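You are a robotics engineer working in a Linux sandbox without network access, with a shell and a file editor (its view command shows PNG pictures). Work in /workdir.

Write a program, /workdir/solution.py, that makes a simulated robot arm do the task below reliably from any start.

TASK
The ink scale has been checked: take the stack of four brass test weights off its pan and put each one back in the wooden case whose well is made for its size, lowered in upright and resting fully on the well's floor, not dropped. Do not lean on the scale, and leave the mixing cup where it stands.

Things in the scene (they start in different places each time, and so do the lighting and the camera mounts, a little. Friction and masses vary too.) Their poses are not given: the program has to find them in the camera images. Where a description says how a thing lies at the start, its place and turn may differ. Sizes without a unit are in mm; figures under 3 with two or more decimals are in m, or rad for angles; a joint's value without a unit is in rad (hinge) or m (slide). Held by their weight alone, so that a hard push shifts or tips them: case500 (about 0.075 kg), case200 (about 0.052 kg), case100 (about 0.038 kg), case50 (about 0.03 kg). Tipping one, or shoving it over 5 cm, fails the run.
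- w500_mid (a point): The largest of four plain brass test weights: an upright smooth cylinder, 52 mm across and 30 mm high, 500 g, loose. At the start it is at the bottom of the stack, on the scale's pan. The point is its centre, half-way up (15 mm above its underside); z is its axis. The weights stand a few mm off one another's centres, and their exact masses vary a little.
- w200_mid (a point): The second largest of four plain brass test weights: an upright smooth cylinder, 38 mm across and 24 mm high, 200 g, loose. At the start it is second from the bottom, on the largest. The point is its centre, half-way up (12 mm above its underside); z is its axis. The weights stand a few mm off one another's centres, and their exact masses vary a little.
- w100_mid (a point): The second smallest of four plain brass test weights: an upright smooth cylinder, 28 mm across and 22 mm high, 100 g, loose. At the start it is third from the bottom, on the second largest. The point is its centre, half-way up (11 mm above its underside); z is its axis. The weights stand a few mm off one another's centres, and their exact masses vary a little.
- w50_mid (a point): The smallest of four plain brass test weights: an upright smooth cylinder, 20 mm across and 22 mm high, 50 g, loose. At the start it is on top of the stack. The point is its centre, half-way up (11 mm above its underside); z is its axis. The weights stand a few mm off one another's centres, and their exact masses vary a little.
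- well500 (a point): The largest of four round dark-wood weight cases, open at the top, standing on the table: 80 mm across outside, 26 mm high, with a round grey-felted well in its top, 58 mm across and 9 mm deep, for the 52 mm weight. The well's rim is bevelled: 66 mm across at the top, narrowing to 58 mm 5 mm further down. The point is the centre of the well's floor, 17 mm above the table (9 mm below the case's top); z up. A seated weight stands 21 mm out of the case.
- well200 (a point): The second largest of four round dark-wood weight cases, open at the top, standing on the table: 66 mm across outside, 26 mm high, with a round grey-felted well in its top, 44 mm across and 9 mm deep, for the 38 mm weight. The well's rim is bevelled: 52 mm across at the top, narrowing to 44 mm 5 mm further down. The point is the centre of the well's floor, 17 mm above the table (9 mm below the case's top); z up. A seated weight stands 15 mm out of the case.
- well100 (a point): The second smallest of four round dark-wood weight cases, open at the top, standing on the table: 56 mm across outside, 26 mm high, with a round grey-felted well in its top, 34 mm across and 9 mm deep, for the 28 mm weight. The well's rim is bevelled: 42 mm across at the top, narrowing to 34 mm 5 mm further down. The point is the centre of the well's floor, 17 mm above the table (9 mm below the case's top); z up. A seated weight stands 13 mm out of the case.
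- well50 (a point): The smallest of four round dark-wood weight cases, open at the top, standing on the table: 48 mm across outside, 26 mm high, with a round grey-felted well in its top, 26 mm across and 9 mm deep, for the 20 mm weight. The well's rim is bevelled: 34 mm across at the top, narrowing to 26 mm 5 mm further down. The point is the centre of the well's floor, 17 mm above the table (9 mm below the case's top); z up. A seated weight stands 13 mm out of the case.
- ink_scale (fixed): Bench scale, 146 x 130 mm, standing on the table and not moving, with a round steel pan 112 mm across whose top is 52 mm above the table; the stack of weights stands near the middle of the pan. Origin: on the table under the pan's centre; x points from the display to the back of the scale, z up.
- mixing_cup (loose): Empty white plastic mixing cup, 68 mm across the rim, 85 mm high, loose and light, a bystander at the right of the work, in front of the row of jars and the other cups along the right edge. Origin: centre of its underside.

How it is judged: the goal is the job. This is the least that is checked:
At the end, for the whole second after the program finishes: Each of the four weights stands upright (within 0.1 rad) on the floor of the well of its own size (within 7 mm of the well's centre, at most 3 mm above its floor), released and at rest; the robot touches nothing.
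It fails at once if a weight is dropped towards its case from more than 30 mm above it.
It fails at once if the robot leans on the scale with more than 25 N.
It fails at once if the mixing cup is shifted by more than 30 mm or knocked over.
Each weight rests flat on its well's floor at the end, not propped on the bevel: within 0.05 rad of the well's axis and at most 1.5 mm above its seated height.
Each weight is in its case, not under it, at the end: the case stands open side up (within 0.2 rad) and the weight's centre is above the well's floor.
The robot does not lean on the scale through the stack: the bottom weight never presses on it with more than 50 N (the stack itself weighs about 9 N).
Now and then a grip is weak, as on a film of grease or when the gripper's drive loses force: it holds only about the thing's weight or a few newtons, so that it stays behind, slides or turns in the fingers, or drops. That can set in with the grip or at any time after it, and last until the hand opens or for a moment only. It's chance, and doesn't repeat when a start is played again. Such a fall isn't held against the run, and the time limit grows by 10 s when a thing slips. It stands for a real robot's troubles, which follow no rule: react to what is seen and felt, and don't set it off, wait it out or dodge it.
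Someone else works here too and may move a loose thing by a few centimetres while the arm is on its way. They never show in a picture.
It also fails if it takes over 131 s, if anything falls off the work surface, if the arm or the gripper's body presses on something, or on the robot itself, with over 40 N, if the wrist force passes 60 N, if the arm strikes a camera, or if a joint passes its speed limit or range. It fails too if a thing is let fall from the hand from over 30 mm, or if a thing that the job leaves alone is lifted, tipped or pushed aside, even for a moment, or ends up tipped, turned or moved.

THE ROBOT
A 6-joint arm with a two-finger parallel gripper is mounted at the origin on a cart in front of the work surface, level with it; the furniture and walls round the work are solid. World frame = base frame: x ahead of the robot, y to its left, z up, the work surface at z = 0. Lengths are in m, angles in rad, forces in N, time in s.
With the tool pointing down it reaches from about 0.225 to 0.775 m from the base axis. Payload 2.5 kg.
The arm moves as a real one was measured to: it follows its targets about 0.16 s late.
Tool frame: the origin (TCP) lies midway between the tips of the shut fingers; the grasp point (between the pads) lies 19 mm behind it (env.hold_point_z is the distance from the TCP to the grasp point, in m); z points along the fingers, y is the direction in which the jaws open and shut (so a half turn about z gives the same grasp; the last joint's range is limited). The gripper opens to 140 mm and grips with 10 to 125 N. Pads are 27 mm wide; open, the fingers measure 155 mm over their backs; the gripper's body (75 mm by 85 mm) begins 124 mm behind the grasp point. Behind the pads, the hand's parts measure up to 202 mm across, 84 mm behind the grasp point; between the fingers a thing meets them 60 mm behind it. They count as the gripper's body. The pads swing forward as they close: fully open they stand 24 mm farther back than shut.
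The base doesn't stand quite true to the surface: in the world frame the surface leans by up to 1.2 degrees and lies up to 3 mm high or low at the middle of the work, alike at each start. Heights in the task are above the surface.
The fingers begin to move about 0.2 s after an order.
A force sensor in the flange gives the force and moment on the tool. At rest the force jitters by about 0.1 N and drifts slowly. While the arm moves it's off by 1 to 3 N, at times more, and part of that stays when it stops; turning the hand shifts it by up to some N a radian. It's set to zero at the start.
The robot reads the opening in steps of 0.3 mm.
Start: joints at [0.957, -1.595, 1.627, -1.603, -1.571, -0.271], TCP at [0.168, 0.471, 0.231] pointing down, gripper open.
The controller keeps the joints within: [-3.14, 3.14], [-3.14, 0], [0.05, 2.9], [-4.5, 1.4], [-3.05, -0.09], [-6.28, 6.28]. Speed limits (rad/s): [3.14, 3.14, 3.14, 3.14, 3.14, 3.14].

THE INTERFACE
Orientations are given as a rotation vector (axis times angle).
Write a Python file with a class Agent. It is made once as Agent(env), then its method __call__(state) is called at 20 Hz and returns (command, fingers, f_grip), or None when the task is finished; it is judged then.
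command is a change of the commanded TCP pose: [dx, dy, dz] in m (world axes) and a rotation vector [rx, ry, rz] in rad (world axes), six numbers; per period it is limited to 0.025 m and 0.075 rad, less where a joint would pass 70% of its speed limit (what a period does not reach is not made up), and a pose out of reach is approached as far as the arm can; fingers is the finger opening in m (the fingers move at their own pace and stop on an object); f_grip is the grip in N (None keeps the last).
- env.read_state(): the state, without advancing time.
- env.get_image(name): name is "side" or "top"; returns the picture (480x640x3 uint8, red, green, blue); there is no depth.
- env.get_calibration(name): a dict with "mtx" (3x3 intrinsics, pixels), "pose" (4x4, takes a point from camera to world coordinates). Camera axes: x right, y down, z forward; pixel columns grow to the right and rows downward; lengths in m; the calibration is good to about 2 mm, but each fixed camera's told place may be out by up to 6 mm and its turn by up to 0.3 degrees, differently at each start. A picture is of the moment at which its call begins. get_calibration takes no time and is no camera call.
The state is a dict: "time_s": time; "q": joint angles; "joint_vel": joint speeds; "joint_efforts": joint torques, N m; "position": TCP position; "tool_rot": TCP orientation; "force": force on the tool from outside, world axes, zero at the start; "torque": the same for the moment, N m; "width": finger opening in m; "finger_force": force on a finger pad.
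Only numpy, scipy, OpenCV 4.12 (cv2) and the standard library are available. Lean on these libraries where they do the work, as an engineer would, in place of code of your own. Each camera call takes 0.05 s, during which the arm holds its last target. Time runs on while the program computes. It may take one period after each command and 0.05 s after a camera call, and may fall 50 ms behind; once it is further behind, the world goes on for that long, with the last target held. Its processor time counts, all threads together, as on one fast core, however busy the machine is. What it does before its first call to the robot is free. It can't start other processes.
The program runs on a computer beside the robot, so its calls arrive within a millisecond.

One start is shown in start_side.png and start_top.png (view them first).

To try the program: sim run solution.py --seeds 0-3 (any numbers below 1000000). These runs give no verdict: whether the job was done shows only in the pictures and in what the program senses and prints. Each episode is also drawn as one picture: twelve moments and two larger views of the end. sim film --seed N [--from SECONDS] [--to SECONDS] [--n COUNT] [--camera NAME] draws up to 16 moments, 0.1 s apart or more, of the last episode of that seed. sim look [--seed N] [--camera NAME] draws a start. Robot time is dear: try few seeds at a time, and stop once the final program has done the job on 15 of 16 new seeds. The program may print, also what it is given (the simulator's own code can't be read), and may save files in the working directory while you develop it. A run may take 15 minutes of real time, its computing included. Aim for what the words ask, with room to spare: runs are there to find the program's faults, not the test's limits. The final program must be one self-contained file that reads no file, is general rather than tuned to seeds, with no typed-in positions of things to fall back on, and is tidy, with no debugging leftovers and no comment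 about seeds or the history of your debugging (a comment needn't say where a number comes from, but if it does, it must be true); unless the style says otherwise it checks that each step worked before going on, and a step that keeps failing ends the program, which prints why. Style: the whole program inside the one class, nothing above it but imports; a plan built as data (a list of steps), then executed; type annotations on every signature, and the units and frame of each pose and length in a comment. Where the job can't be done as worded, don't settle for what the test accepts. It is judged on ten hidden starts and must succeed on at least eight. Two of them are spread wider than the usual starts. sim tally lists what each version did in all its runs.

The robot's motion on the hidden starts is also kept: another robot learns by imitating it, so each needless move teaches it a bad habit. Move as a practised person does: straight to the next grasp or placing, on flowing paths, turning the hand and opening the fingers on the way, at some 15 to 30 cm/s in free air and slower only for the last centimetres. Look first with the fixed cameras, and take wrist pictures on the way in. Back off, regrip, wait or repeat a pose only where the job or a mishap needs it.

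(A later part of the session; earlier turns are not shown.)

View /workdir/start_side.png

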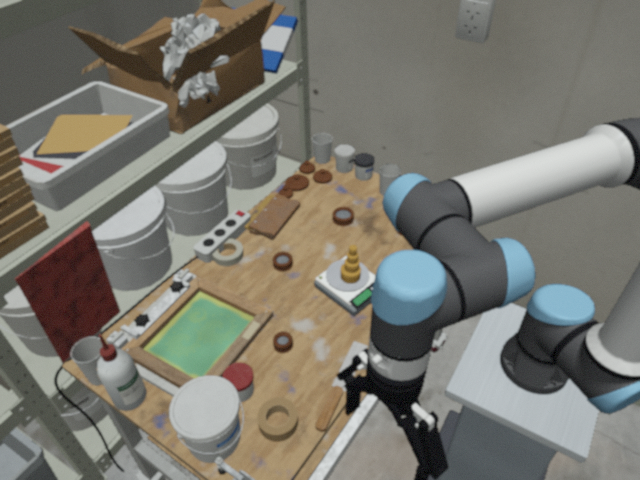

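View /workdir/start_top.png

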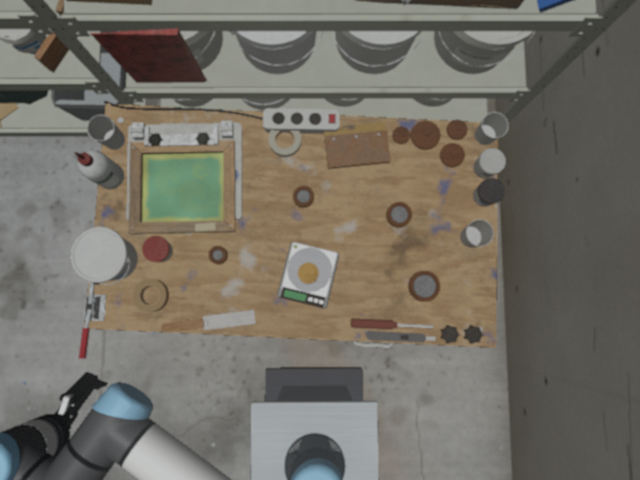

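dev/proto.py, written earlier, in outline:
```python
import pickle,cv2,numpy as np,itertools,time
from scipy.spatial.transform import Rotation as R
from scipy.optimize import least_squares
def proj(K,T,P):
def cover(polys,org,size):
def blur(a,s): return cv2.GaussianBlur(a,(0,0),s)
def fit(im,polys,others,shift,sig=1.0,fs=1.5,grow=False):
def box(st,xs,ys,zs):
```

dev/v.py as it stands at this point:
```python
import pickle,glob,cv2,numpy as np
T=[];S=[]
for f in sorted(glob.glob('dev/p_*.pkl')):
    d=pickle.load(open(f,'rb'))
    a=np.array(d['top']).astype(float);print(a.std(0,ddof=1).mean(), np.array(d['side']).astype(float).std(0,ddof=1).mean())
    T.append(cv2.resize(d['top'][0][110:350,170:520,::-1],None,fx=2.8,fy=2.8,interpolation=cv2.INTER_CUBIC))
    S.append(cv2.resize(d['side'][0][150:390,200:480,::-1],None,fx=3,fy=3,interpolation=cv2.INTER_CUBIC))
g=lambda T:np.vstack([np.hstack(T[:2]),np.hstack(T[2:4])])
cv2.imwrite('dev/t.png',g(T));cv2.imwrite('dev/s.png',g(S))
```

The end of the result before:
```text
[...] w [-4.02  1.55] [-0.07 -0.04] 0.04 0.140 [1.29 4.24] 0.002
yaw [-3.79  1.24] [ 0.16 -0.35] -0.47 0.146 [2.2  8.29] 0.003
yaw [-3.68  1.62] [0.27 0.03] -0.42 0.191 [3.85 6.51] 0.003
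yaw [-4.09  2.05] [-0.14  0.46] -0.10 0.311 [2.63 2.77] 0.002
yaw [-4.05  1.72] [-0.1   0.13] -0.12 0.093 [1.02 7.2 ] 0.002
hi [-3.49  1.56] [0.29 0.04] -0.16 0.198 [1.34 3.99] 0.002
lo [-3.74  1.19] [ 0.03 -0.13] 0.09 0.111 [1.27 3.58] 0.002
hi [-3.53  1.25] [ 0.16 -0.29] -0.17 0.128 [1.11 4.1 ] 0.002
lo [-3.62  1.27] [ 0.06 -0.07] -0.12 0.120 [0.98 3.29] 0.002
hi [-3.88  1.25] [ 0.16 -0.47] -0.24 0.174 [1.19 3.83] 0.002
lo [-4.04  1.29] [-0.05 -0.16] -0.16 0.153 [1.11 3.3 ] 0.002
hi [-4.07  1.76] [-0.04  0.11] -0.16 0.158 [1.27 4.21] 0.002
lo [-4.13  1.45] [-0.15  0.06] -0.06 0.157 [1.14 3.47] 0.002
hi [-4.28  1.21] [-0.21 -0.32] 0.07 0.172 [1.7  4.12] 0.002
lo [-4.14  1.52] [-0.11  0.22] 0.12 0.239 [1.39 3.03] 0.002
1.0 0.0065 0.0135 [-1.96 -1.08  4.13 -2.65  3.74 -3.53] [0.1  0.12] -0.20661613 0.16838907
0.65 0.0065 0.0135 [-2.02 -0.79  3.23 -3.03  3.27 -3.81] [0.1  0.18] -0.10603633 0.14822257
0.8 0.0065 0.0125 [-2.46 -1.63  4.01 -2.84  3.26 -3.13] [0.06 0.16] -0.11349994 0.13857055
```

```bash
cd /workdir; cat > dev/proto2.py <<'E'
from proto import *
F=[f for f in d['fr'] if f[1]=='side'];K,T=d['cal']['side']['mtx'],d['cal']['side']['pose']
res=[]
for sig,y0,y1,hw in itertools.product((.6,.75,.9),(0,.0005),(.0055,.0065,.0075),(.0105,.0115,.0125,.0135)):
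    o=[]
    for i in (2,3,4,11,13,15,16,17,18,19,22,28):
        tag,n,st,im=F[i]
        s,gr,rms,ev=fit(im,[proj(K,T,b) for b in box(st,(-hw,hw),(y0,y1),(0,.045))],[proj(K,T,b) for b in box(st,(-.018,.018),(-.004,.02),(.03,.09))],np.array([-4.,1.5]),sig,8)
        o.append([*s,gr,rms])
    o=np.array(o);res.append((o[:,3].mean(),sig,y0,y1,hw,o))
res.sort(key=lambda r:r[0])
for r in res[:6]:print(r[:5]);print(r[5].T)
E
PYTHONPATH=dev python3 dev/proto2.py
```

```text
Traceback (most recent call last):
  File "/workdir/dev/proto2.py", line 1, in <module>
    from proto import *
  File "/workdir/dev/proto.py", line 1, in <module>
    import pickle,cv2,numpy as np,itertools,time
ModuleNotFoundError: No module named 'cv2'
```

```bash
cd /workdir; python3 dev/proto2.py
```

```text
(np.float64(0.12944414156178632), 0.6, 0.0005, 0.0065, 0.0125)
[[-5.12 -4.57 -4.61 -4.07 -4.1  -3.98 -4.02 -3.91 -4.   -4.03 -3.78 -4.15]
 [ 2.09  2.12  2.03  2.04  2.19  2.05  2.05  1.55  1.8   2.13  1.63  1.85]
 [ 0.18 -0.   -0.06  0.03  0.05 -0.   -0.   -0.14 -0.09  0.24  0.13  0.04]
 [ 0.15  0.16  0.1   0.07  0.1   0.11  0.09  0.13  0.12  0.22  0.16  0.14]]
(np.float64(0.1331388639907042), 0.75, 0.0005, 0.0065, 0.0125)
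[[-5.15 -4.56 -4.62 -4.06 -4.1  -3.97 -4.02 -3.89 -3.99 -4.   -3.77 -4.13]
 [ 2.15  2.17  2.04  2.03  2.16  2.06  1.98  1.54  1.81  2.14  1.62  1.85]
 [ 0.18 -0.   -0.06 -0.04 -0.   -0.08 -0.01 -0.22 -0.12  0.35  0.15  0.02]
 [ 0.18  0.18  0.11  0.06  0.07  0.08  0.08  0.11  0.12  0.28  0.18  0.16]]
(np.float64(0.14357037656009197), 0.6, 0.0005, 0.0065, 0.0115)
[[-5.42 -4.76 -4.88 -4.07 -4.12 -3.99 -4.05 -3.96 -4.16 -3.99 -3.81 -4.14]
 [ 2.57  2.35  2.48  2.3   2.47  2.29  2.37  1.68  1.92  2.22  1.89  2.12]
 [ 0.32  0.14  0.06  0.04  0.05 -0.01  0.02 -0.05  0.09  0.78  0.14  0.04]
 [ 0.17  0.18  0.13  0.07  0.09  0.12  0.1   0.11  0.15  0.32  0.14  0.15]]
(np.float64(0.145490030447642), 0.6, 0, 0.0065, 0.0125)
[[-5.15 -4.55 -4.66 -4.04 -4.07 -3.98 -4.02 -3.91 -3.97 -4.03 -3.77 -4.13]
 [ 1.81  1.89  1.84  2.05  2.19  2.01  1.95  1.45  1.73  2.13  1.59  1.79]
 [ 0.03 -0.06 -0.19  0.    0.03 -0.05  0.07 -0.21 -0.09  0.24  0.14  0.04]
 [ 0.16  0.17  0.14  0.11  0.12  0.12  0.14  0.15  0.13  0.21  0.15  0.13]]
(np.float64(0.14711040693024793), 0.6, 0.0005, 0.0065, 0.0135)
[[-4.82 -4.25 -4.33 -4.06 -4.1  -3.98 -4.02 -3.8  -3.71 -4.08 -3.74 -4.15]
 [ 1.73  1.77  1.64  1.7   1.9   1.8   1.76  1.33  1.67  2.08  1.32  1.6 ]
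 [-0.02 -0.07 -0.15  0.03  0.04  0.    0.01 -0.19 -0.28  0.05  0.14  0.05]
 [ 0.17  0.18  0.14  0.07  0.09  0.12  0.11  0.16  0.18  0.25  0.14  0.16]]
(np.float64(0.14725981807957092), 0.75, 0.0005, 0.0065, 0.0115)
[[-5.51 -4.71 -4.89 -4.07 -4.12 -3.97 -4.03 -3.96 -4.19 -3.99 -3.82 -4.12]
 [ 2.62  2.45  2.49  2.28  2.43  2.33  2.33  1.69  1.94  2.22  1.89  2.11]
 [ 0.36  0.14  0.1  -0.04 -0.01 -0.08 -0.04 -0.07  0.15  0.91  0.15  0.01]
 [ 0.18  0.19  0.13  0.06  0.07  0.08  0.1   0.08  0.14  0.41  0.16  0.18]]
```

```bash
cd /workdir; cat > solution.py <<'E'
import itertools
from collections import deque
from collections.abc import Callable, Generator
from dataclasses import dataclass, field
from typing import Any

import cv2
import numpy as np
from scipy.ndimage import uniform_filter1d
from scipy.optimize import least_squares, linear_sum_assignment
from scipy.spatial import ConvexHull, cKDTree
from scipy.spatial.transform import Rotation


class Agent:
    """Takes four stacked brass weights off a scale and seats each in its own case.

    The top camera finds things. The side camera is corrected against the
    fingertips while the arm moves, and guides the hand. Touch ends each placing.

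    Units are m, rad, N and s. Positions and directions are in the world (robot
    base) frame unless a comment names another. A "level" is a height above the
    table. Picture coordinates are (column, row) in px.
    """

    Order = tuple[np.ndarray, float, float]  # pose change (m, rad), opening (m), grip (N)
    Motion = Generator[Order, None, Any]

    # Top of the stack first: grams; diameter, height, case diameter, depth of grip (m).
    SIZES = ((50, 0.020, 0.022, 0.048, 0.009), (100, 0.028, 0.022, 0.056, 0.009),
             (200, 0.038, 0.024, 0.066, 0.011), (500, 0.052, 0.030, 0.080, 0.016))
    CASE_HEIGHT = 0.026  # m
    WELL_LEVEL = 0.017  # m, the well's floor
    WELL_PLAY = 0.003  # m, radial gap between a weight and its well
    PAN_LEVEL = 0.052  # m
    SCALE_RADIUS = 0.125  # m, the scale lies within this distance of the stack
    CUP_LEVEL = 0.085  # m
    REACH = (0.225, 0.775)  # m from the base axis
    # The robot's mounting, measured by touching the table: its z = a x + b y + c (m).
    TABLE = np.array([0.0137, -0.0015, -0.0097])
    UP = np.array([-TABLE[0], -TABLE[1], 1.0]) / np.hypot(np.hypot(*TABLE[:2]), 1.0)

    PERIOD = 0.05  # s
    SPEED = 0.27  # m/s in free air
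    ACCELERATION = 0.7  # m/s^2
    TURN_RATE = 0.7  # rad/s
    GRIP = 30.0  # N
    LOOK_PERIOD = 0.25  # s between pictures on the way
    BLUR = 0.7  # px, the cameras' blur
    MAX_TRIES = 5  # per weight

    @dataclass(eq=False)
    class Thing:
        """A weight or a case: a cylinder, and its latest sighting in each camera."""

        name: str
        colour: str
        radius: float  # m
        height: float  # m
        level: float  # m, its centre above the table
        axis: np.ndarray  # unit vector, world
        centre: np.ndarray = field(default_factory=np.ndarray.copy)  # m, world
        views: dict = field(default_factory=dict)  # camera: (px, 1/px^2 weight, time s)

    def __init__(self, env: Any) -> None:
        self.env = env
        self.state = env.read_state()
        self.told = {name: env.get_calibration(name) for name in ("top", "side")}
        self.pose = {name: told["pose"].copy() for name, told in self.told.items()}  # camera to world
        self.marks: list[tuple] = []  # fingertip sightings: (m world, px, 1/px^2)
        self.pairs: dict[str, tuple] = {}  # things seen by both: (level m, side view, top view)
        self.last_look = -np.inf  # s
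        self.clutter = np.zeros((0, 3))  # obstacle points: world x, y and level (m)

        self.weights, self.cases = [], []
        top = self.PAN_LEVEL + sum(size[2] for size in self.SIZES)  # m, level of the stack's top
        for grams, diameter, height, outer, _ in self.SIZES:
            self.weights.append(self.Thing(f"{grams} g weight", "brass", diameter / 2, height,
                                           top - height / 2, self.UP, np.zeros(3)))
            self.cases.append(self.Thing(f"{grams} g case", "wood", outer / 2, self.CASE_HEIGHT,
                                         self.CASE_HEIGHT / 2, self.UP, np.zeros(3)))
            top -= height

        self.target = self.state["position"].copy()  # m, commanded TCP position
        self.turn = Rotation.from_rotvec(self.state["tool_rot"])  # commanded tool to world
        self.opening = self.state["width"]  # m, commanded
        self.held: Agent.Thing | None = None
        self.hold = np.zeros(3)  # m, the held weight's centre in the tool frame
        self.program = self.execute(self.make_plan())

    def __call__(self, state: dict) -> Order | None:
        self.state = state
        return next(self.program, None)

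    # ------------------------------------------------------------------ plan

    def make_plan(self) -> list[tuple]:
        """The job as a list of steps: (action, index of the weight or None)."""
        plan = [(self.survey, None)]
        for index in range(len(self.SIZES)):
            plan += [(self.pick, index), (self.place, index)]
        return plan + [(self.withdraw, None)] + [(self.confirm, i) for i in range(len(self.SIZES))]

    def execute(self, plan: list[tuple]) -> Motion:
        """Runs the steps. Each returns None when it worked, or else the reason why not."""
        steps = deque(plan)
        while steps:
            action, index = steps.popleft()
            fault = yield from action(index)
            if fault is not None:
                print(f"Stopped: {fault}", self.state["time_s"])
                return
        print("All four weights are seated in their cases.")

    # ----------------------------------------------------------------- steps

    def survey(self, _: None) -> Motion:
        """Finds the stack, the cases and the obstacles in the top picture."""
        image = self.env.get_image("top")
        fault = self.find_stack(image) or self.find_cases(image)
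        if fault is None:
            self.find_clutter(image)
        yield self.order(self.target, self.turn)
        return fault

    def pick(self, index: int) -> Motion:
        """Goes to an upright weight and grips its upper part."""
        weight = self.weights[index]
        opening = 2 * weight.radius + 0.024  # m
        rise = weight.height / 2 - self.SIZES[index][4] - self.setback(2 * weight.radius)  # m, TCP over centre
        watched = [self.weights[-1], *self.weights[:index + 1], *self.cases]
        yield from self.travel(weight, rise * self.UP, self.choose_turn(weight, opening), opening,
                               list(dict.fromkeys(watched)))
        return (yield from self.close_on(weight))

    def place(self, index: int) -> Motion:
        """Carries the held weight to its case, lowers it until it rests and lets go."""
        weight, case = self.weights[index], self.cases[index]
        seat = self.WELL_LEVEL + weight.height / 2  # m, level of the seated weight's centre
        turn = self.choose_turn(case, 2 * weight.radius + 0.012)
        start = (seat + 0.012 - case.level) * self.UP - turn.apply(self.hold)  # m, TCP from the case's centre
        yield from self.travel(case, start, turn, self.opening, [weight, case], 0.02)
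        if not self.holding():
            return f"the {weight.name} slipped from the fingers"
        gap = yield from self.lower(seat)
        yield from self.release()
        if gap is None or abs(gap) > 0.0025:
            return f"the {weight.name} did not come to rest on the well's floor {gap}"
        weight.level = seat
        weight.centre = self.at_level(weight.centre, seat)
        return None

    def withdraw(self, _: None) -> Motion:
        """Lifts the hand clear and looks at the result."""
        yield from self.follow(self.line(self.target + 0.08 * self.UP), self.turn)
        yield from self.wait(0.2)
        self.look("side", self.weights + self.cases)
        return None

    def confirm(self, index: int) -> Motion:
        """Checks that a weight has been seen standing in the middle of its case."""
        weight, case = self.weights[index], self.cases[index]
        print(weight.name, list(weight.views), (weight.centre - case.centre) * 1e3)
        yield from ()
        return None

    # ------------------------------------------------------------------ hand

    @staticmethod
    def setback(width: float) -> float:
        """How far (m) the fingertips stand behind the TCP at an opening (m)."""
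        return 0.1 * (0.9988 - np.sqrt(1.0 - (width / 0.2 - 0.049) ** 2))

    def tool_point(self, point: np.ndarray) -> np.ndarray:
        """Takes points (m) from the tool frame to the world, as the arm stands now."""
        return self.state["position"] + Rotation.from_rotvec(self.state["tool_rot"]).apply(point)

    def holding(self) -> bool:
        return self.held is not None and abs(self.state["width"] - 2 * self.held.radius) < 0.003

    def close_on(self, weight: Thing) -> Motion:
        """Shuts the fingers and checks that they stop at the weight's diameter."""
        self.opening = 0.0
        widths = deque(maxlen=3)  # m
        for _ in range(20):
            yield self.order(self.target, self.turn)
            widths.append(self.state["width"])
            if len(widths) == 3 and np.ptp(widths) < 0.0005 and widths[-1] < 2 * weight.radius + 0.006:
                break
        self.held = weight
        self.hold = self.turn.inv().apply(weight.centre - self.state["position"]) * (1, 0, 1)
        weight.views.clear()
        return None if self.holding() else f"the fingers did not close on the {weight.name}"

    def lower(self, level: float) -> Motion:
        """Lowers the held weight until it is borne, expected with its centre at a level (m).

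        Returns how far (m) above that level it met support, or None if it met none.
        """
        forces = deque([self.state["force"][2]], maxlen=8)  # N, upwards
        while self.holding():
            gap = self.level_of(self.tool_point(self.hold)) - level
            if self.state["force"][2] - np.median(forces) > 2.5:
                yield self.order(self.state["position"], self.turn)
                return gap
            if gap < -0.003:
                break
            forces.append(self.state["force"][2])
            ahead = self.level_of(self.target + self.turn.apply(self.hold)) - level
            speed = np.interp(ahead, (0.0005, 0.004), (0.006, 0.02))  # m/s
            yield self.order(self.target - speed * self.PERIOD * self.UP, self.turn)
        return None

    def release(self) -> Motion:
        """Opens the fingers a little way."""
        weight, self.held = self.held, None
        weight.centre = self.tool_point(self.hold)
        weight.level = self.level_of(weight.centre)
        self.opening = 2 * weight.radius + 0.012
        for _ in range(20):
            yield self.order(self.target, self.turn)
            if self.state["width"] > self.opening - 0.006:
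                break

    def choose_turn(self, thing: Thing, opening: float) -> Rotation:
        """A downward hand for working at a thing with an opening (m).

        The jaws stay broadside to the side camera, so that it sees between them,
        unless something is in the way of the fingers.
        """
        sight = self.stack_spot - self.pose["side"][:2, 3]
        broadside = np.arctan2(sight[1], sight[0]) + np.pi / 2  # rad, jaw axis from world x
        points = self.obstacles(thing)
        above_tips = points[:, 2] - thing.level  # m
        half_span = opening / 2 + np.interp(above_tips, (0.02, 0.045, 0.09), (0.008, 0.035, 0.055))  # m
        offsets = (points[:, :2] - thing.centre[:2])[above_tips > 0]
        half_span = half_span[above_tips > 0]
        yaws = broadside + np.linspace(-np.pi / 2, np.pi / 2, 13)
        costs = []
        for yaw in yaws:
            along = np.abs(offsets @ (np.cos(yaw), np.sin(yaw))) - half_span
            across = np.abs(offsets @ (-np.sin(yaw), np.cos(yaw))) - 0.018
            room = np.maximum(along, across).min(initial=0.015)  # m
            costs.append(0.004 * abs(yaw - broadside) - room)
        return self.hand(yaws[np.argmin(costs)], -self.UP)

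    def hand(self, yaw: float, pointing: np.ndarray) -> Rotation:
        """The tool pointing along a world direction, its jaw axis at a yaw (rad) from world x."""
        jaw = (np.cos(yaw), np.sin(yaw), 0.0)
        return Rotation.align_vectors([pointing, jaw], [(0, 0, 1), (0, 1, 0)], weights=(np.inf, 1))[0]

    # ---------------------------------------------------------------- motion

    def order(self, position: np.ndarray, turn: Rotation) -> Order:
        """One period's order towards a TCP pose (m, world), small enough to be met in full."""
        step = position - self.target
        twist = (turn * self.turn.inv()).as_rotvec()
        share = 1.0 / max(1.0, np.linalg.norm(step) / 0.021, np.linalg.norm(twist) / 0.05)
        self.target = self.target + share * step
        self.turn = Rotation.from_rotvec(share * twist) * self.turn
        return share * np.r_[step, twist], self.opening, self.GRIP

    def wait(self, seconds: float) -> Motion:
        for _ in range(round(seconds / self.PERIOD)):
            yield self.order(self.target, self.turn)

    def obstacles(self, but: Thing | None = None) -> np.ndarray:
        """Points on the tops of what stands on the table: world x, y and level (m)."""
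        points = [self.clutter]
        for thing in self.weights + self.cases:
            if thing is not but and thing is not self.held:
                rim = self.cylinder(thing.centre, thing.axis, thing.radius, thing.height)
                points.append(np.c_[rim[:, :2], self.level_of(rim)])
        return np.vstack(points)

    def line(self, *corners: np.ndarray) -> np.ndarray:
        """A path from the commanded position by way of corners (m, world), which are rounded."""
        corners = np.array([self.target, *corners])
        along = np.r_[0.0, np.cumsum(np.linalg.norm(np.diff(corners, axis=0), axis=1) + 1e-9)]
        samples = np.linspace(0.0, along[-1], int(along[-1] / 0.001) + 3)
        path = np.column_stack([np.interp(samples, along, axis) for axis in corners.T])
        path = np.pad(path, ((30, 30), (0, 0)), "reflect", reflect_type="odd")
        return uniform_filter1d(uniform_filter1d(path, 27, axis=0), 27, axis=0)[30:-30]

    def arch(self, goal: np.ndarray) -> np.ndarray:
        """A path to a TCP position (m, world): up, over what lies between, and down."""
        hang = 0.0 if self.held is None else self.hold[2] + self.held.height / 2  # m below the TCP
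        shares = np.linspace(0.0, 1.0, 40)
        ground = self.target + shares[:, None] * (goal - self.target)
        points = self.obstacles()
        near = cKDTree(points[:, :2]).query_ball_point(ground[:, :2], 0.055)
        levels = np.array([points[found, 2].max(initial=0.03) for found in near]) + hang + 0.02
        leaving = self.level_of(self.target) + (0.03 if self.level_of(self.target) < levels[0] else 0.0)
        levels[0] = max(levels[0], leaving)
        levels[-1] = max(levels[-1], self.level_of(goal) + 0.035)
        hull = ConvexHull(np.c_[np.r_[shares, 0, 1], np.r_[levels, -1, -1]])
        return self.line(*[self.at_level(ground[i], levels[i]) for i in sorted(hull.vertices)[:-2]], goal)

    def travel(self, thing: Thing, offset: np.ndarray, turn: Rotation, opening: float,
               watched: list[Thing], end_speed: float = 0.0) -> Motion:
        """Takes the TCP to an offset (m, world) from a thing's centre, watching things on the way."""
        def goal() -> np.ndarray:
            return thing.centre + offset

        yield from self.follow(self.arch(goal()), turn, goal, opening, watched, end_speed)

    def timetable(self, path: np.ndarray, angles: np.ndarray, end_speed: float) -> np.ndarray:
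        """The time (s) at each point of a path (m) along which the hand turns by angles (rad)."""
        steps = np.linalg.norm(np.diff(path, axis=0), axis=1) + 1e-9
        along = np.r_[0.0, np.cumsum(steps)]
        tangent = np.gradient(path, along, axis=0)
        bend = np.linalg.norm(np.gradient(tangent, along, axis=0), axis=1) + 1e-6
        speed = np.minimum.reduce([
            np.interp(along[-1] - along, (0.01, 0.08), (0.06, self.SPEED)),
            np.sqrt(self.ACCELERATION / bend),
            self.TURN_RATE / (np.gradient(angles, along) + 1e-6)])
        speed[0], speed[-1] = 0.0, end_speed
        gain = 2 * self.ACCELERATION * along
        squared = np.minimum.accumulate(speed ** 2 - gain) + gain
        squared = np.minimum.accumulate((squared + gain)[::-1])[::-1] - gain
        speed = np.sqrt(squared.clip(0.0))
        return np.r_[0.0, np.cumsum(2 * steps / (speed[1:] + speed[:-1] + 1e-9))]

    def follow(self, path: np.ndarray, turn: Rotation, goal: Callable[[], np.ndarray] | None = None,
               opening: float | None = None, watched: list[Thing] | None = None,
               end_speed: float = 0.0) -> Motion:
        """Runs along a TCP path (m, world), turning the hand and setting the opening (m) on the way.

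        The path is drawn after the goal when the cameras find that it lies elsewhere.
        It is broken off if a held weight is lost.
        """
        first_turn = self.turn
        twist = (turn * first_turn.inv()).as_rotvec()
        margin = min(0.25, 30 / len(path))  # share of the path without turning, at either end
        turned = np.interp(np.linspace(0, 1, len(path)), (margin, 1 - margin), (0, 1))
        turned = turned ** 2 * (3 - 2 * turned)
        times = self.timetable(path, turned * np.linalg.norm(twist), end_speed)
        clock, pace, before = 0.0, 1.0, self.state["time_s"] - self.PERIOD
        shift = np.zeros(3)  # m, how far the path has been drawn aside
        while self.held is None or self.holding():
            point = int(np.searchsorted(times, clock))
            left = (len(path) - point) * 0.001  # m
            if point > 20 and opening is not None:
                self.opening = opening
            if watched and point > 15 and left > 0.012 and self.state["time_s"] > self.last_look + self.LOOK_PERIOD - 0.01:
                self.look("top" if len(self.pairs) < 4 and self.want_top() else "side", watched)
            elapsed, before = min(self.state["time_s"] - before, 2 * self.PERIOD), self.state["time_s"]
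            error = np.zeros(3) if goal is None else goal() - path[-1] - shift
            miss = np.linalg.norm(error)
            shift = shift + error * min(0.3, 0.006 / (miss + 1e-9))
            pace += 0.5 * (float(miss < 0.002 + 0.15 * max(0.0, left - 0.03)) - pace)
            clock = min(clock + pace * elapsed, times[-1])
            position = np.array([np.interp(clock, times, axis) for axis in path.T]) + shift
            yield self.order(position, Rotation.from_rotvec(twist * np.interp(clock, times, turned)) * first_turn)
            if clock >= times[-1] and miss < 0.0005 and np.linalg.norm(position - self.target) < 1e-6:
                break

    # -------------------------------------------------------------- geometry

    def level_of(self, point: np.ndarray) -> Any:
        """The height (m) above the table of world points (m)."""
        return point[..., 2] - point[..., :2] @ self.TABLE[:2] - self.TABLE[2]

    def at_level(self, point: np.ndarray, level: float) -> np.ndarray:
        """The world point (m) with the x and y of another, at a level (m)."""
        return np.r_[point[:2], point[:2] @ self.TABLE[:2] + self.TABLE[2] + level]

    @staticmethod
    def cylinder(centre: np.ndarray, axis: np.ndarray, radius: float, height: float) -> np.ndarray:
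        """World points (m) round both rims of a cylinder."""
        across = np.linalg.svd(axis[None])[2][1:]
        angles = np.linspace(0.0, 2 * np.pi, 32, endpoint=False)
        ring = centre + radius * np.c_[np.cos(angles), np.sin(angles)] @ across
        return np.vstack([ring - axis * height / 2, ring + axis * height / 2])

    def project(self, camera: str, points: np.ndarray, pose: np.ndarray | None = None) -> np.ndarray:
        """World points (m) to px."""
        pose = self.pose[camera] if pose is None else pose
        rays = (points - pose[:3, 3]) @ pose[:3, :3] @ self.told[camera]["mtx"].T
        return rays[..., :2] / rays[..., 2:]

    def unproject(self, camera: str, pixels: np.ndarray, level: float) -> np.ndarray:
        """The world points (m) at a level (m) that show at px."""
        pose = self.pose[camera]
        rays = np.insert(pixels, 2, 1.0, axis=-1) @ (pose[:3, :3] @ np.linalg.inv(self.told[camera]["mtx"])).T
        fall = rays[..., 2] - rays[..., :2] @ self.TABLE[:2]
        return pose[:3, 3] + rays * np.asarray((level - self.level_of(pose[:3, 3])) / fall)[..., None]

    def outline(self, camera: str, thing: Thing) -> np.ndarray:
        """Points (px) whose convex hull is the thing's outline."""
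        return self.project(camera, self.cylinder(thing.centre, thing.axis, thing.radius, thing.height))

    # -------------------------------------------------------------- pictures

    @staticmethod
    def crop(image: np.ndarray, corner: np.ndarray, size: np.ndarray) -> np.ndarray:
        """A part of a picture (corner and size in px), as floats."""
        return cv2.getRectSubPix(image, size.tolist(), (corner + (size - 1) / 2).tolist(), patchType=cv2.CV_32F)

    @staticmethod
    def cover(shapes: list[np.ndarray], corner: np.ndarray, size: np.ndarray, fine: int = 8) -> np.ndarray:
        """The share of each pixel of a crop that the convex hulls of shapes (px) cover."""
        canvas = np.zeros(size[::-1] * fine, np.uint8)
        for shape in shapes:
            points = np.round(((shape - corner + 0.5) * fine - 0.5) * 16).astype(np.int32)
            cv2.fillConvexPoly(canvas, cv2.convexHull(points), 255, shift=4)
        return cv2.resize(canvas, size.tolist(), interpolation=cv2.INTER_AREA).astype(np.float32) / 255

    @staticmethod
    def colours(patch: np.ndarray) -> dict[str, np.ndarray]:
        """For each material, how like it each pixel is: 1 yes, -1 no, 0 perhaps hidden."""
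        red, green, blue = cv2.split(patch + 1)
        ruddy, yellow = (red - green) / (red + green), (green - blue) / (green + blue)
        black = (red < 45) & (red - blue < 12)
        brass = np.minimum((yellow - 0.2) / 0.03, (0.07 - np.abs(ruddy - 0.085)) / 0.02).clip(-1, 1) * ~black
        shown = ~black & (brass < 0.5)
        return {"black": ((65 - np.maximum(red, blue)) / 25).clip(-1, 1),
                "brass": brass,
                "wood": ((ruddy - 0.14) / 0.04).clip(-1, 1) * shown,
                "grey": ((0.1 - np.abs(red - blue) / (red + blue)) / 0.04).clip(-1, 1) * shown}

    def match(self, image: np.ndarray, colour: str, shapes: list[np.ndarray], others: list[np.ndarray],
              felt: list[np.ndarray], span: int) -> np.ndarray:
        """How well (up to 1) shapes of a colour fit the picture, at each shift of up to span px.

        Other shapes of unknown look may adjoin them, and grey felt may lie inside them.
        """
        points = np.vstack(shapes)
        corner = np.floor(points.min(0)).astype(int) - 4
        size = np.ceil(points.max(0)).astype(int) + 5 - corner
        body, rest, inner = (self.cover(part, corner, size, 4) for part in (shapes, others, felt))
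        around = (cv2.dilate(body, cv2.getStructuringElement(cv2.MORPH_ELLIPSE, (7, 7))) - body) * (1 - rest)
        body = (body - cv2.erode(body, np.ones((9, 9))) * (not felt)) * (1 - inner)
        maps = self.colours(self.crop(image, corner - span, size + 2 * span))
        score = cv2.matchTemplate(maps[colour], body / body.sum() - around / (around.sum() + 1), cv2.TM_CCORR)
        if felt:
            return (score + cv2.matchTemplate(maps["grey"], inner / inner.sum(), cv2.TM_CCORR)) / 3
        return score / 2

    def fit(self, image: np.ndarray, colour: str, shapes: list[np.ndarray], others: list[np.ndarray],
            shift: np.ndarray) -> tuple[np.ndarray, np.ndarray, float]:
        """Refines the shift (px) of shapes to a fraction of a pixel, by their blurred edge.

        Returns the shift, its weight (1/px^2) and the misfit (0 to 1) along the visible edge.
        """
        def blur(values: np.ndarray, sigma: float) -> np.ndarray:
            return cv2.GaussianBlur(values, (0, 0), sigma)

        points = np.vstack(shapes) + shift
        corner = np.floor(points.min(0)).astype(int) - 7
        size = np.ceil(points.max(0)).astype(int) + 8 - corner
        patch = self.crop(image, corner, size)
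        maps = self.colours(patch)
        covered = np.float32(maps[colour] == 0) if colour != "black" else 0.0
        for _ in range(5):
            body = self.cover([shape + shift for shape in shapes], corner, size)
            hidden = np.maximum(self.cover([shape + shift for shape in others], corner, size, 2) * (1 - body), covered)
            share = blur(body, self.BLUR)
            clear = np.float32(cv2.dilate(hidden, np.ones((3, 3))) < 0.3)
            outside = np.float32((share < 0.03) & (cv2.dilate(hidden, np.ones((5, 5))) < 0.3)) + 1e-6
            behind = blur(patch * outside[..., None], 2) / blur(outside, 2)[..., None]
            inside = share ** 7 * clear
            spread = 6 if colour == "black" else 1.2
            contrast = blur((patch - behind) * inside[..., None], spread) / (blur(inside * share, spread) + 1e-9)[..., None]
            power = (contrast ** 2).sum(2) + 1
            error = (((patch - behind) * contrast).sum(2) / power - share).ravel()
            slope = -np.stack(np.gradient(share)[::-1], -1).reshape(-1, 2)
            trust = (clear * power / (power + 400)).ravel() / (1 + (error / 0.2) ** 2)
            normal = slope.T @ (slope * trust[:, None]) + 1e-3 * np.eye(2)
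            shift = shift + (1.2 * np.linalg.solve(normal, slope.T @ (trust * error))).clip(-0.7, 0.7)
        edge = (slope ** 2).sum(1) * clear.ravel()
        misfit = edge @ np.abs(error).clip(0, 1) / (edge.sum() + 1e-9)
        return shift, np.linalg.inv(0.03 * np.linalg.inv(normal) + 0.02 * np.eye(2)), float(misfit)

    def spot(self, image: np.ndarray, colour: str, shapes: list[np.ndarray], others: list[np.ndarray],
             felt: list[np.ndarray], span: int) -> tuple[np.ndarray, np.ndarray] | None:
        """Looks for shapes within span px. Returns their shift (px) and its weight, if they show well."""
        _, score, _, peak = cv2.minMaxLoc(self.match(image, colour, shapes, others, felt, span))
        self.why = (round(score, 2),)
        if score < 0.5:
            return None
        shift, weight, misfit = self.fit(image, colour, shapes, others, np.array(peak, float) - span)
        self.why = (round(score, 2), round(misfit, 2), np.linalg.eigvalsh(weight).round(0))
        return (shift, weight) if misfit < 0.22 and np.linalg.eigvalsh(weight)[0] > 8 else None

    def felt(self, camera: str, thing: Thing) -> list[np.ndarray]:
        """The outline (px) of the felt that shows in a case; nothing for a weight."""
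        if thing.colour != "wood":
            return []
        return [self.project(camera, self.cylinder(thing.centre + 0.006 * self.UP, self.UP, thing.radius - 0.012, 0.0))]

    # ------------------------------------------------------------ first look

    def scan(self, image: np.ndarray, thing: Thing) -> tuple[np.ndarray, np.ndarray]:
        """Matches a thing all over the top picture. Returns the scores and the px they belong to."""
        span = 210  # px
        thing.centre = self.at_level(np.array([np.mean(self.REACH), 0.0]), thing.level)
        scores = self.match(image, thing.colour, [self.outline("top", thing)], [], self.felt("top", thing), span)
        pixels = self.project("top", thing.centre) + np.mgrid[-span:span + 1, -span:span + 1].T
        return scores, pixels

    def peaks(self, scores: np.ndarray, pixels: np.ndarray, level: float) -> list[tuple]:
        """The places (row, column) of good local maxima that lie within reach at a level (m)."""
        places = np.argwhere((scores > 0.5) & (scores == cv2.dilate(scores, np.ones((15, 15)))))
        points = self.unproject("top", pixels[tuple(places.T)], level)
        distance = np.hypot(points[:, 0], points[:, 1])
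        return [tuple(place) for place in places[(distance > self.REACH[0]) & (distance < self.REACH[1] + 0.03)]]

    def find_stack(self, image: np.ndarray) -> str | None:
        bottom = self.weights[-1]
        scores, pixels = self.scan(image, bottom)
        places = self.peaks(scores, pixels, bottom.level)
        if not places:
            return "the stack of weights is not in sight"
        bottom.centre = self.unproject("top", pixels[max(places, key=scores.__getitem__)], bottom.level)
        self.stack_spot = bottom.centre[:2].copy()
        for weight in self.weights:
            weight.centre = self.at_level(bottom.centre, weight.level)
        self.sight("top", image, bottom)
        return None

    def find_cases(self, image: np.ndarray) -> str | None:
        scans = [self.scan(image, case) for case in self.cases]
        scores, pixels = np.array([scan[0] for scan in scans]), scans[0][1]
        places = self.peaks(scores.max(0), pixels, self.CASE_HEIGHT / 2)
        if len(places) < len(self.cases):
            return "not all four cases are in sight"
        table = np.array([[cv2.dilate(score, np.ones((3, 3)))[place] for place in places] for score in scores])
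        self.table = table
        for case, choice in zip(self.cases, linear_sum_assignment(table, maximize=True)[1]):
            case.centre = self.unproject("top", pixels[places[choice]], case.level)
            self.sight("top", image, case)
        return None

    def find_clutter(self, image: np.ndarray) -> None:
        """Takes any large patch that is not bare wood for the scale, or else for a thing as tall as the cup."""
        red, _, blue = cv2.split(cv2.blur(image, (3, 3)).astype(np.float32) + 1)
        mask = np.uint8((red - blue) / (red + blue) < 0.08)
        for thing in self.cases + self.weights:
            cv2.fillConvexPoly(mask, cv2.convexHull(self.outline("top", thing).astype(np.int32)),
                               int(thing.colour == "brass"))
        mask = cv2.morphologyEx(mask, cv2.MORPH_OPEN, cv2.getStructuringElement(cv2.MORPH_ELLIPSE, (19, 19)))
        points = self.unproject("top", 3.0 * np.argwhere(mask[::3, ::3])[:, ::-1], self.PAN_LEVEL)[:, :2]
        points = points[np.linalg.norm(points, axis=1) < self.REACH[1] + 0.1]
        on_scale = np.linalg.norm(points - self.stack_spot, axis=1) < self.SCALE_RADIUS
        self.clutter = np.c_[points, np.where(on_scale, self.PAN_LEVEL, self.CUP_LEVEL)]

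    # -------------------------------------------------------------- tracking

    def want_top(self) -> bool:
        return False

    def look(self, camera: str, things: list[Thing]) -> None:
        """Takes a picture, corrects the cameras by it and updates where things are."""
        self.state = self.env.read_state()
        self.last_look = self.state["time_s"]
        image = self.env.get_image(camera)
        if camera == "side" and self.held is None:
            self.sight_fingers(image)
        for thing in things:
            if thing is self.held:
                self.sight_held(image)
            else:
                self.sight(camera, image, thing)
        if self.held is None:
            self.correct_top()
        for thing in self.weights + self.cases:
            self.locate(thing)

    def sight(self, camera: str, image: np.ndarray, thing: Thing) -> bool:
        """Looks for a thing within some centimetres of where it was, and notes the sighting."""
        others = [self.outline(camera, weight) for weight in self.weights
                  if weight is not thing and weight is not self.held]
        found = self.spot(image, thing.colour, [self.outline(camera, thing)],
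                          others if thing.colour == "brass" else [], self.felt(camera, thing), 24)
        if found is None:
            return False
        thing.views[camera] = (self.project(camera, thing.centre) + found[0], found[1], self.state["time_s"])
        if len(thing.views) == 2 and thing.name not in self.pairs:
            self.pairs[thing.name] = (thing.level, thing.views["side"], thing.views["top"])
        return True

    def sight_held(self, image: np.ndarray) -> None:
        weight = self.held
        weight.centre = self.tool_point(self.hold)
        found = self.spot(image, "brass", [self.outline("side", weight)], [], [], 8)
        self.heldshift = None if found is None else found[0]

    def sight_fingers(self, image: np.ndarray) -> None:
        """Finds the fingertips in the side picture, and corrects that camera's pose by them."""
        width = self.state["width"]
        jaw = self.tool_point(np.array([0.0, 1.0, 0.0])) - self.state["position"]
        sight = self.state["position"] - self.pose["side"][:3, 3]
        if abs(width - self.opening) > 0.001 or abs(jaw @ sight) > 0.45 * np.linalg.norm(sight):
            return

        def boxes(half_width: float, out: tuple[float, float], back: tuple[float, float]) -> list[np.ndarray]:
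            """A box on each finger (px); lengths in m from the middle of the pad's inner tip edge."""
            corners = np.array(list(itertools.product((-half_width, half_width), out, back)))
            corners += (0.0, width / 2, self.setback(width))
            return [self.project("side", self.tool_point(corners * (1, side, -1))) for side in (-1, 1)]

        found = self.spot(image, "black", boxes(0.0125, (0.0005, 0.0065), (0.0, 0.045)),
                          boxes(0.018, (-0.004, 0.02), (0.032, 0.09)), [], 8)
        if found is not None:
            tip = self.state["position"]
            self.marks.append((tip, self.project("side", tip) + found[0], found[1]))
            self.correct("side", self.marks)

    def correct_top(self) -> None:
        """Corrects the top camera's pose by the things that both cameras have seen."""
        if self.marks and self.pairs:
            self.correct("top", [(self.unproject("side", side[0], level), top[0], side[1] / 4)
                                 for level, side, top in self.pairs.values()])

    def correct(self, camera: str, marks: list[tuple]) -> None:
        """Fits a camera's pose, near the told one, to marks: (m world, px, 1/px^2)."""
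        points, pixels, weights = (np.array(column) for column in zip(*marks))
        roots = np.linalg.cholesky(weights)

        def moved(change: np.ndarray) -> np.ndarray:
            """The pose after a change, in units of the stated errors (4 mm and 3 mrad)."""
            pose = self.told[camera]["pose"].copy()
            pose[:3, 3] += 0.004 * change[:3]
            pose[:3, :3] = cv2.Rodrigues(0.003 * change[3:])[0] @ pose[:3, :3]
            return pose

        def residuals(change: np.ndarray) -> np.ndarray:
            errors = self.project(camera, points, moved(change)) - pixels
            return np.r_[np.einsum("ni,nij->nj", errors, roots).ravel(), change]

        self.pose[camera] = moved(least_squares(residuals, np.zeros(6), loss="soft_l1", f_scale=1.5, ftol=1e-3).x)

    def locate(self, thing: Thing) -> None:
        """Places a thing by its newest sighting, and by the other camera's too if that agrees."""
        if not thing.views:
            if thing is not self.held and thing.level > self.weights[-1].level > self.PAN_LEVEL:
                thing.centre = self.at_level(self.weights[-1].centre, thing.level)
            return
        newest = max(thing.views, key={camera: view[2] for camera, view in thing.views.items()}.get)
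        anchor = self.unproject(newest, thing.views[newest][0], thing.level)
        total, pull = np.zeros((2, 2)), np.zeros(2)
        for camera, (pixel, weight, _) in thing.views.items():
            offset = (self.unproject(camera, pixel, thing.level) - anchor)[:2]
            if np.linalg.norm(offset) < 0.003:
                slope = self.project(camera, anchor + 0.001 * np.eye(3)[:2]) - self.project(camera, anchor)
                weight = slope @ weight @ slope.T * (1.0 if camera == "side" else 0.5)
                total, pull = total + weight, pull + weight @ offset
        thing.centre = self.at_level(anchor[:2] + np.linalg.solve(total, pull), thing.level)
E
sed -i 's/centre: np.ndarray = field(default_factory=np.ndarray.copy)/centre: np.ndarray/' solution.py
cat > dev/offline.py <<'E'
import pickle,sys,numpy as np,time,glob
sys.path.insert(0,'.')
from solution import Agent
np.set_printoptions(precision=2,suppress=True,linewidth=200)
class Env:
    def read_state(s): return s.st
    def get_calibration(s,n): return s.cal[n]
    def get_image(s,n): return s.im[n]
class A(Agent):
    def sight(s,c,im,t):
        r=super().sight(c,im,t);print('   ',c,t.name,r,s.why);return r
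    def sight_fingers(s,im):
        s.why=None;n=len(s.marks);super().sight_fingers(im);print('    fingers',len(s.marks)>n,s.why)
for f in sorted(glob.glob('dev/p_*.pkl')):
    d=pickle.load(open(f,'rb'));e=Env();e.st=d['st'];e.cal={n:d[n+'c'] for n in('top','side')};e.im={n:d[n][0] for n in e.cal}
    a=A(e);t=time.process_time();print(list(a.survey(None))and 0,time.process_time()-t);print(a.table)
    e.st=dict(e.st,time_s=.1);a.look('side',a.weights[::-3]+a.cases)
d=pickle.load(open('dev/e.pkl','rb'));e=Env();e.cal=d['cal'];e.st=d['fr'][0][2];e.im={'top':d['fr'][0][3]}
a=A(e);list(a.survey(None))
for tag,n,st,im in d['fr'][3:]:
    if n=='side' and tag in('fly','hover','hi'):
        e.st=st;e.im[n]=im;a.opening=st['width'];t=time.process_time();a.look(n,a.weights[::-3]+a.cases);print(tag,time.process_time()-t,np.array([t.centre[:2] for t in a.weights[::-3]+a.cases]).ravel()*1e3)
for t in a.weights[-1:]+a.cases: print([a.unproject(c,v[0],t.level)*1e3 for c,v in t.views.items()])
E
OMP_NUM_THREADS=1 OPENBLAS_NUM_THREADS=1 python3 dev/offline.py
```

```text
    top 500 g weight True (0.71, 0.07, array([42., 42.]))
    top 50 g case True (0.67, 0.14, array([39., 41.]))
    top 100 g case True (0.69, 0.11, array([41., 43.]))
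    top 200 g case True (0.69, 0.15, array([41., 43.]))
    top 500 g case True (0.69, 0.14, array([42., 44.]))
0 0.06545121500000001
[[ 0.18  0.56  0.09  0.7 ]
 [-0.01  0.71  0.35  0.45]
 [ 0.2   0.37  0.73  0.05]
 [ 0.71 -0.04  0.3  -0.16]]
    fingers True (0.8, 0.11, array([33., 41.]))
    side 500 g weight True (0.78, 0.1, array([39., 42.]))
    side 50 g weight True (0.86, 0.06, array([21., 27.]))
    side 50 g case True (0.71, 0.18, array([39., 42.]))
    side 100 g case True (0.67, 0.17, array([39., 40.]))
    side 200 g case False (0.34,)
    side 500 g case True (0.72, 0.17, array([43., 43.]))
    top 500 g weight True (0.69, 0.09, array([42., 42.]))
    top 50 g case True (0.7, 0.12, array([40., 42.]))
    top 100 g case True (0.68, 0.13, array([40., 42.]))
    top 200 g case True (0.68, 0.11, array([43., 43.]))
    top 500 g case True (0.69, 0.13, array([43., 44.]))
0 0.062146584000000005
[[ 0.55  0.11  0.24  0.71]
 [ 0.7   0.39 -0.01  0.48]
 [ 0.37  0.69  0.15  0.08]
 [-0.04  0.27  0.71 -0.16]]
    fingers True (0.81, 0.11, array([33., 41.]))
    side 500 g weight False (0.43,)
    side 50 g weight True (0.85, 0.06, array([24., 24.]))
    side 50 g case True (0.66, 0.16, array([34., 39.]))
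    side 100 g case True (0.67, 0.19, array([39., 40.]))
    side 200 g case True (0.7, 0.2, array([39., 42.]))
    side 500 g case True (0.75, 0.18, array([43., 44.]))
    top 500 g weight True (0.69, 0.09, array([42., 42.]))
    top 50 g case True (0.63, 0.15, array([39., 41.]))
    top 100 g case True (0.64, 0.13, array([41., 42.]))
    top 200 g case True (0.63, 0.14, array([42., 43.]))
    top 500 g case True (0.63, 0.16, array([43., 43.]))
0 0.04931563900000002
[[ 0.11  0.67  0.55  0.27]
 [ 0.43  0.42  0.65  0.03]
 [ 0.64  0.05  0.35  0.18]
 [ 0.23 -0.17 -0.05  0.67]]
    fingers True (0.77, 0.2, array([29., 40.]))
    side 500 g weight True (0.77, 0.13, array([39., 42.]))
    side 50 g weight True (0.79, 0.07, array([24., 25.]))
    side 50 g case False (0.38,)
    side 100 g case False (0.67, 0.23, array([35., 40.]))
    side 200 g case True (0.69, 0.21, array([40., 41.]))
    side 500 g case True (0.73, 0.21, array([42., 44.]))
    top 500 g weight True (0.71, 0.09, array([42., 42.]))
    top 50 g case True (0.64, 0.15, array([39., 41.]))
    top 100 g case True (0.67, 0.13, array([41., 42.]))
    top 200 g case True (0.69, 0.11, array([43., 44.]))
    top 500 g case True (0.69, 0.14, array([43., 44.]))
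0 0.051287360000000004
[[ 0.55  0.08  0.23  0.67]
 [ 0.69  0.37  0.02  0.44]
 [ 0.34  0.71  0.16  0.05]
 [-0.05  0.27  0.72 -0.12]]
    fingers True (0.79, 0.11, array([34., 41.]))
    side 500 g weight True (0.77, 0.16, array([38., 40.]))
    side 50 g weight True (0.84, 0.06, array([24., 27.]))
    side 50 g case False (0.69, 0.23, array([37., 41.]))
    side 100 g case True (0.66, 0.19, array([39., 40.]))
    side 200 g case True (0.67, 0.16, array([41., 41.]))
    side 500 g case False (0.41,)
    top 500 g weight True (0.71, 0.07, array([42., 42.]))
    top 50 g case True (0.67, 0.14, array([39., 41.]))
    top 100 g case True (0.69, 0.11, array([41., 43.]))
    top 200 g case True (0.69, 0.15, array([41., 43.]))
    top 500 g case True (0.69, 0.14, array([42., 44.]))
    fingers True (0.75, 0.14, array([31., 41.]))
    side 500 g weight True (0.79, 0.09, array([39., 42.]))
    side 50 g weight True (0.86, 0.06, array([26., 28.]))
    side 50 g case True (0.71, 0.18, array([39., 41.]))
    side 100 g case True (0.67, 0.17, array([38., 41.]))
    side 200 g case False (0.33,)
    side 500 g case True (0.73, 0.17, array([42., 43.]))
fly 0.029592061999999975 [ 476.34   17.01  473.93   12.95  506.97  229.32  694.58 -128.83  530.59 -397.2   708.03   86.78]
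    fingers True (0.87, 0.11, array([32., 41.]))
    side 500 g weight True (0.75, 0.09, array([39., 41.]))
    side 50 g weight True (0.79, 0.08, array([26., 32.]))
    side 50 g case True (0.7, 0.18, array([38., 42.]))
    side 100 g case True (0.65, 0.17, array([39., 40.]))
    side 200 g case False (0.36,)
    side 500 g case True (0.72, 0.18, array([42., 43.]))
fly 0.028172880999999927 [ 476.7    16.27  474.15   11.97  507.17  228.79  694.89 -129.57  530.99 -398.1   708.7    86.24]
    fingers True (0.87, 0.12, array([32., 41.]))
    side 500 g weight True (0.85, 0.09, array([38., 42.]))
    side 50 g weight True (0.85, 0.15, array([24., 30.]))
    side 50 g case True (0.69, 0.17, array([39., 42.]))
    side 100 g case True (0.66, 0.17, array([39., 40.]))
    side 200 g case False (0.36,)
    side 500 g case True (0.72, 0.17, array([42., 43.]))
fly 0.027167840000000054 [ 478.61   15.45  474.87    9.98  508.9   228.69  697.76 -130.69  533.5  -399.23  711.1    86.21]
    fingers True (0.83, 0.08, array([32., 42.]))
    side 500 g weight False (0.51, 0.26, array([34., 38.]))
    side 50 g weight True (0.84, 0.19, array([12., 30.]))
    side 50 g case True (0.71, 0.17, array([39., 42.]))
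    side 100 g case True (0.66, 0.17, array([39., 41.]))
    side 200 g case False (0.36,)
    side 500 g case True (0.72, 0.16, array([42., 43.]))
fly 0.026213330000000035 [ 477.46   15.33  479.77   10.36  508.23  228.1   696.16 -130.83  531.86 -399.27  709.98   85.48]
    fingers True (0.84, 0.07, array([31., 43.]))
    side 500 g weight False (0.17,)
    side 50 g weight False (0.59, 0.27, array([17., 22.]))
    side 50 g case True (0.71, 0.17, array([39., 42.]))
    side 100 g case True (0.66, 0.17, array([39., 41.]))
    side 200 g case False (0.38,)
    side 500 g case True (0.73, 0.16, array([43., 43.]))
fly 0.023120509000000067 [ 477.17   14.66  479.45    9.69  507.96  227.67  695.8  -131.6   531.37 -400.16  709.7    84.61]
    fingers True (0.79, 0.14, array([27., 41.]))
    side 500 g weight False (0.4,)
    side 50 g weight True (0.51, 0.15, array([11., 27.]))
    side 50 g case True (0.71, 0.17, array([40., 42.]))
    side 100 g case True (0.66, 0.16, array([39., 40.]))
    side 200 g case False (0.42,)
    side 500 g case True (0.73, 0.16, array([42., 43.]))
fly 0.02217742899999986 [ 477.11   14.65  433.76   67.3   508.03  227.5   695.73 -131.84  531.28 -400.15  709.82   84.74]
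    fingers True (0.68, 0.12, array([23., 42.]))
    side 500 g weight True (0.65, 0.11, array([36., 40.]))
    side 50 g weight False (0.91, 0.25, array([2., 2.]))
    side 50 g case True (0.7, 0.17, array([40., 42.]))
    side 100 g case True (0.68, 0.16, array([39., 41.]))
    side 200 g case True (0.66, 0.19, array([38., 40.]))
    side 500 g case True (0.72, 0.17, array([42., 43.]))
fly 0.024285319000000083 [ 476.4    16.11  433.18   67.84  507.6   227.8   694.22 -130.56  529.41 -397.66  708.88   85.13]
    fingers True (0.69, 0.1, array([20., 42.]))
    side 500 g weight True (0.79, 0.1, array([39., 40.]))
    side 50 g weight False (0.9, 0.34, array([1., 1.]))
    side 50 g case True (0.7, 0.17, array([39., 42.]))
    side 100 g case True (0.68, 0.17, array([39., 41.]))
    side 200 g case True (0.66, 0.19, array([40., 40.]))
    side 500 g case True (0.73, 0.17, array([42., 43.]))
fly 0.025121750000000054 [ 476.05   16.08  433.01   68.14  507.31  228.07  694.07 -130.3   529.2  -397.57  708.25   85.6 ]
    fingers True (0.62, 0.07, array([20., 41.]))
    side 500 g weight True (0.78, 0.1, array([39., 41.]))
    side 50 g weight False (0.91, 0.21, array([1., 2.]))
    side 50 g case True (0.71, 0.17, array([39., 42.]))
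    side 100 g case True (0.66, 0.17, array([39., 41.]))
    side 200 g case True (0.66, 0.19, array([39., 40.]))
    side 500 g case True (0.73, 0.17, array([42., 43.]))
fly 0.025301510000000027 [ 476.     15.86  433.05   67.94  507.43  227.95  694.03 -130.37  529.02 -397.68  708.38   85.38]
    fingers True (0.57, 0.09, array([15., 41.]))
    side 500 g weight True (0.78, 0.1, array([39., 41.]))
    side 50 g weight False (0.9, 0.34, array([1., 2.]))
    side 50 g case True (0.71, 0.17, array([40., 42.]))
    side 100 g case True (0.67, 0.17, array([39., 40.]))
    side 200 g case True (0.67, 0.18, array([40., 41.]))
    side 500 g case True (0.73, 0.17, array([43., 43.]))
fly 0.02589931000000001 [ 475.72   16.41  432.85   68.33  507.18  228.26  693.57 -129.6   528.85 -396.86  708.02   85.71]
    fingers True (0.56, 0.08, array([14., 40.]))
    side 500 g weight True (0.78, 0.1, array([39., 41.]))
    side 50 g weight False (0.9, 0.2, array([1., 7.]))
    side 50 g case True (0.7, 0.18, array([39., 42.]))
    side 100 g case True (0.67, 0.17, array([39., 41.]))
    side 200 g case True (0.67, 0.19, array([39., 40.]))
    side 500 g case True (0.73, 0.17, array([42., 43.]))
hover 0.02700118000000007 [ 475.44   16.78  432.67   68.59  506.83  228.63  693.36 -129.54  528.38 -396.11  707.56   86.09]
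    fingers True (0.85, 0.09, array([25., 35.]))
    side 500 g weight True (0.78, 0.09, array([39., 42.]))
    side 50 g weight False (0.91, 0.22, array([1., 3.]))
    side 50 g case True (0.71, 0.17, array([39., 41.]))
    side 100 g case True (0.66, 0.17, array([39., 41.]))
    side 200 g case True (0.66, 0.19, array([39., 40.]))
    side 500 g case True (0.72, 0.17, array([42., 43.]))
hi 0.027390400999999898 [ 475.89   16.75  432.91   68.46  507.41  228.46  693.53 -129.21  528.73 -395.97  708.04   86.03]
    fingers True (0.82, 0.08, array([21., 35.]))
    side 500 g weight True (0.78, 0.1, array([39., 40.]))
    side 50 g weight False (0.9, 0.2, array([ 1., 12.]))
    side 50 g case True (0.71, 0.18, array([39., 42.]))
    side 100 g case True (0.65, 0.17, array([39., 41.]))
    side 200 g case True (0.65, 0.19, array([39., 40.]))
    side 500 g case False (0.69, 0.29, array([41., 43.]))
hi 0.02629725000000005 [ 476.     16.52  433.02   68.36  507.41  228.5   693.79 -129.44  529.16 -396.3   708.19   85.86]
    fingers True (0.84, 0.1, array([23., 34.]))
    side 500 g weight True (0.78, 0.11, array([39., 40.]))
    side 50 g weight False (0.9, 0.28, array([1., 3.]))
    side 50 g case True (0.71, 0.17, array([39., 42.]))
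    side 100 g case True (0.65, 0.16, array([39., 41.]))
    side 200 g case True (0.67, 0.18, array([39., 40.]))
    side 500 g case False (0.7, 0.27, array([40., 42.]))
hi 0.027184480999999927 [ 475.96   16.44  433.02   68.32  507.42  228.46  693.63 -129.2   528.86 -396.29  708.14   85.84]
    fingers True (0.83, 0.09, array([23., 35.]))
    side 500 g weight True (0.78, 0.1, array([39., 40.]))
    side 50 g weight False (0.9, 0.3, array([1., 2.]))
    side 50 g case True (0.71, 0.17, array([39., 42.]))
    side 100 g case True (0.65, 0.17, array([39., 40.]))
    side 200 g case False (0.34,)
    side 500 g case False (0.7, 0.27, array([40., 42.]))
hi 0.022654037999999987 [ 475.78   16.34  433.     68.17  507.31  228.37  693.65 -129.55  528.74 -396.65  708.01   85.8 ]
    fingers True (0.88, 0.11, array([26., 34.]))
    side 500 g weight True (0.76, 0.17, array([38., 39.]))
    side 50 g weight False (0.9, 0.29, array([1., 2.]))
    side 50 g case True (0.71, 0.18, array([39., 42.]))
    side 100 g case False (0.41,)
    side 200 g case False (0.33,)
    side 500 g case False (0.67, 0.26, array([39., 42.]))
hi 0.021388578000000047 [ 475.88   16.41  432.94   68.19  507.08  228.48  693.52 -129.56  528.72 -396.78  707.8    85.83]
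[array([475.47,  17.54,  63.79]), array([476.35,  15.3 ,  63.8 ])]
[array([507.42, 228.44,   9.91]), array([506.92, 228.55,   9.9 ])]
[array([ 693.71, -130.11,   13.  ]), array([ 693.15, -128.85,   12.99])]
[array([ 529.08, -396.88,   11.14]), array([ 528.35, -396.48,   11.13])]
[array([707.6 ,  86.1 ,  12.86]), array([708.01,  85.57,  12.87])]
```

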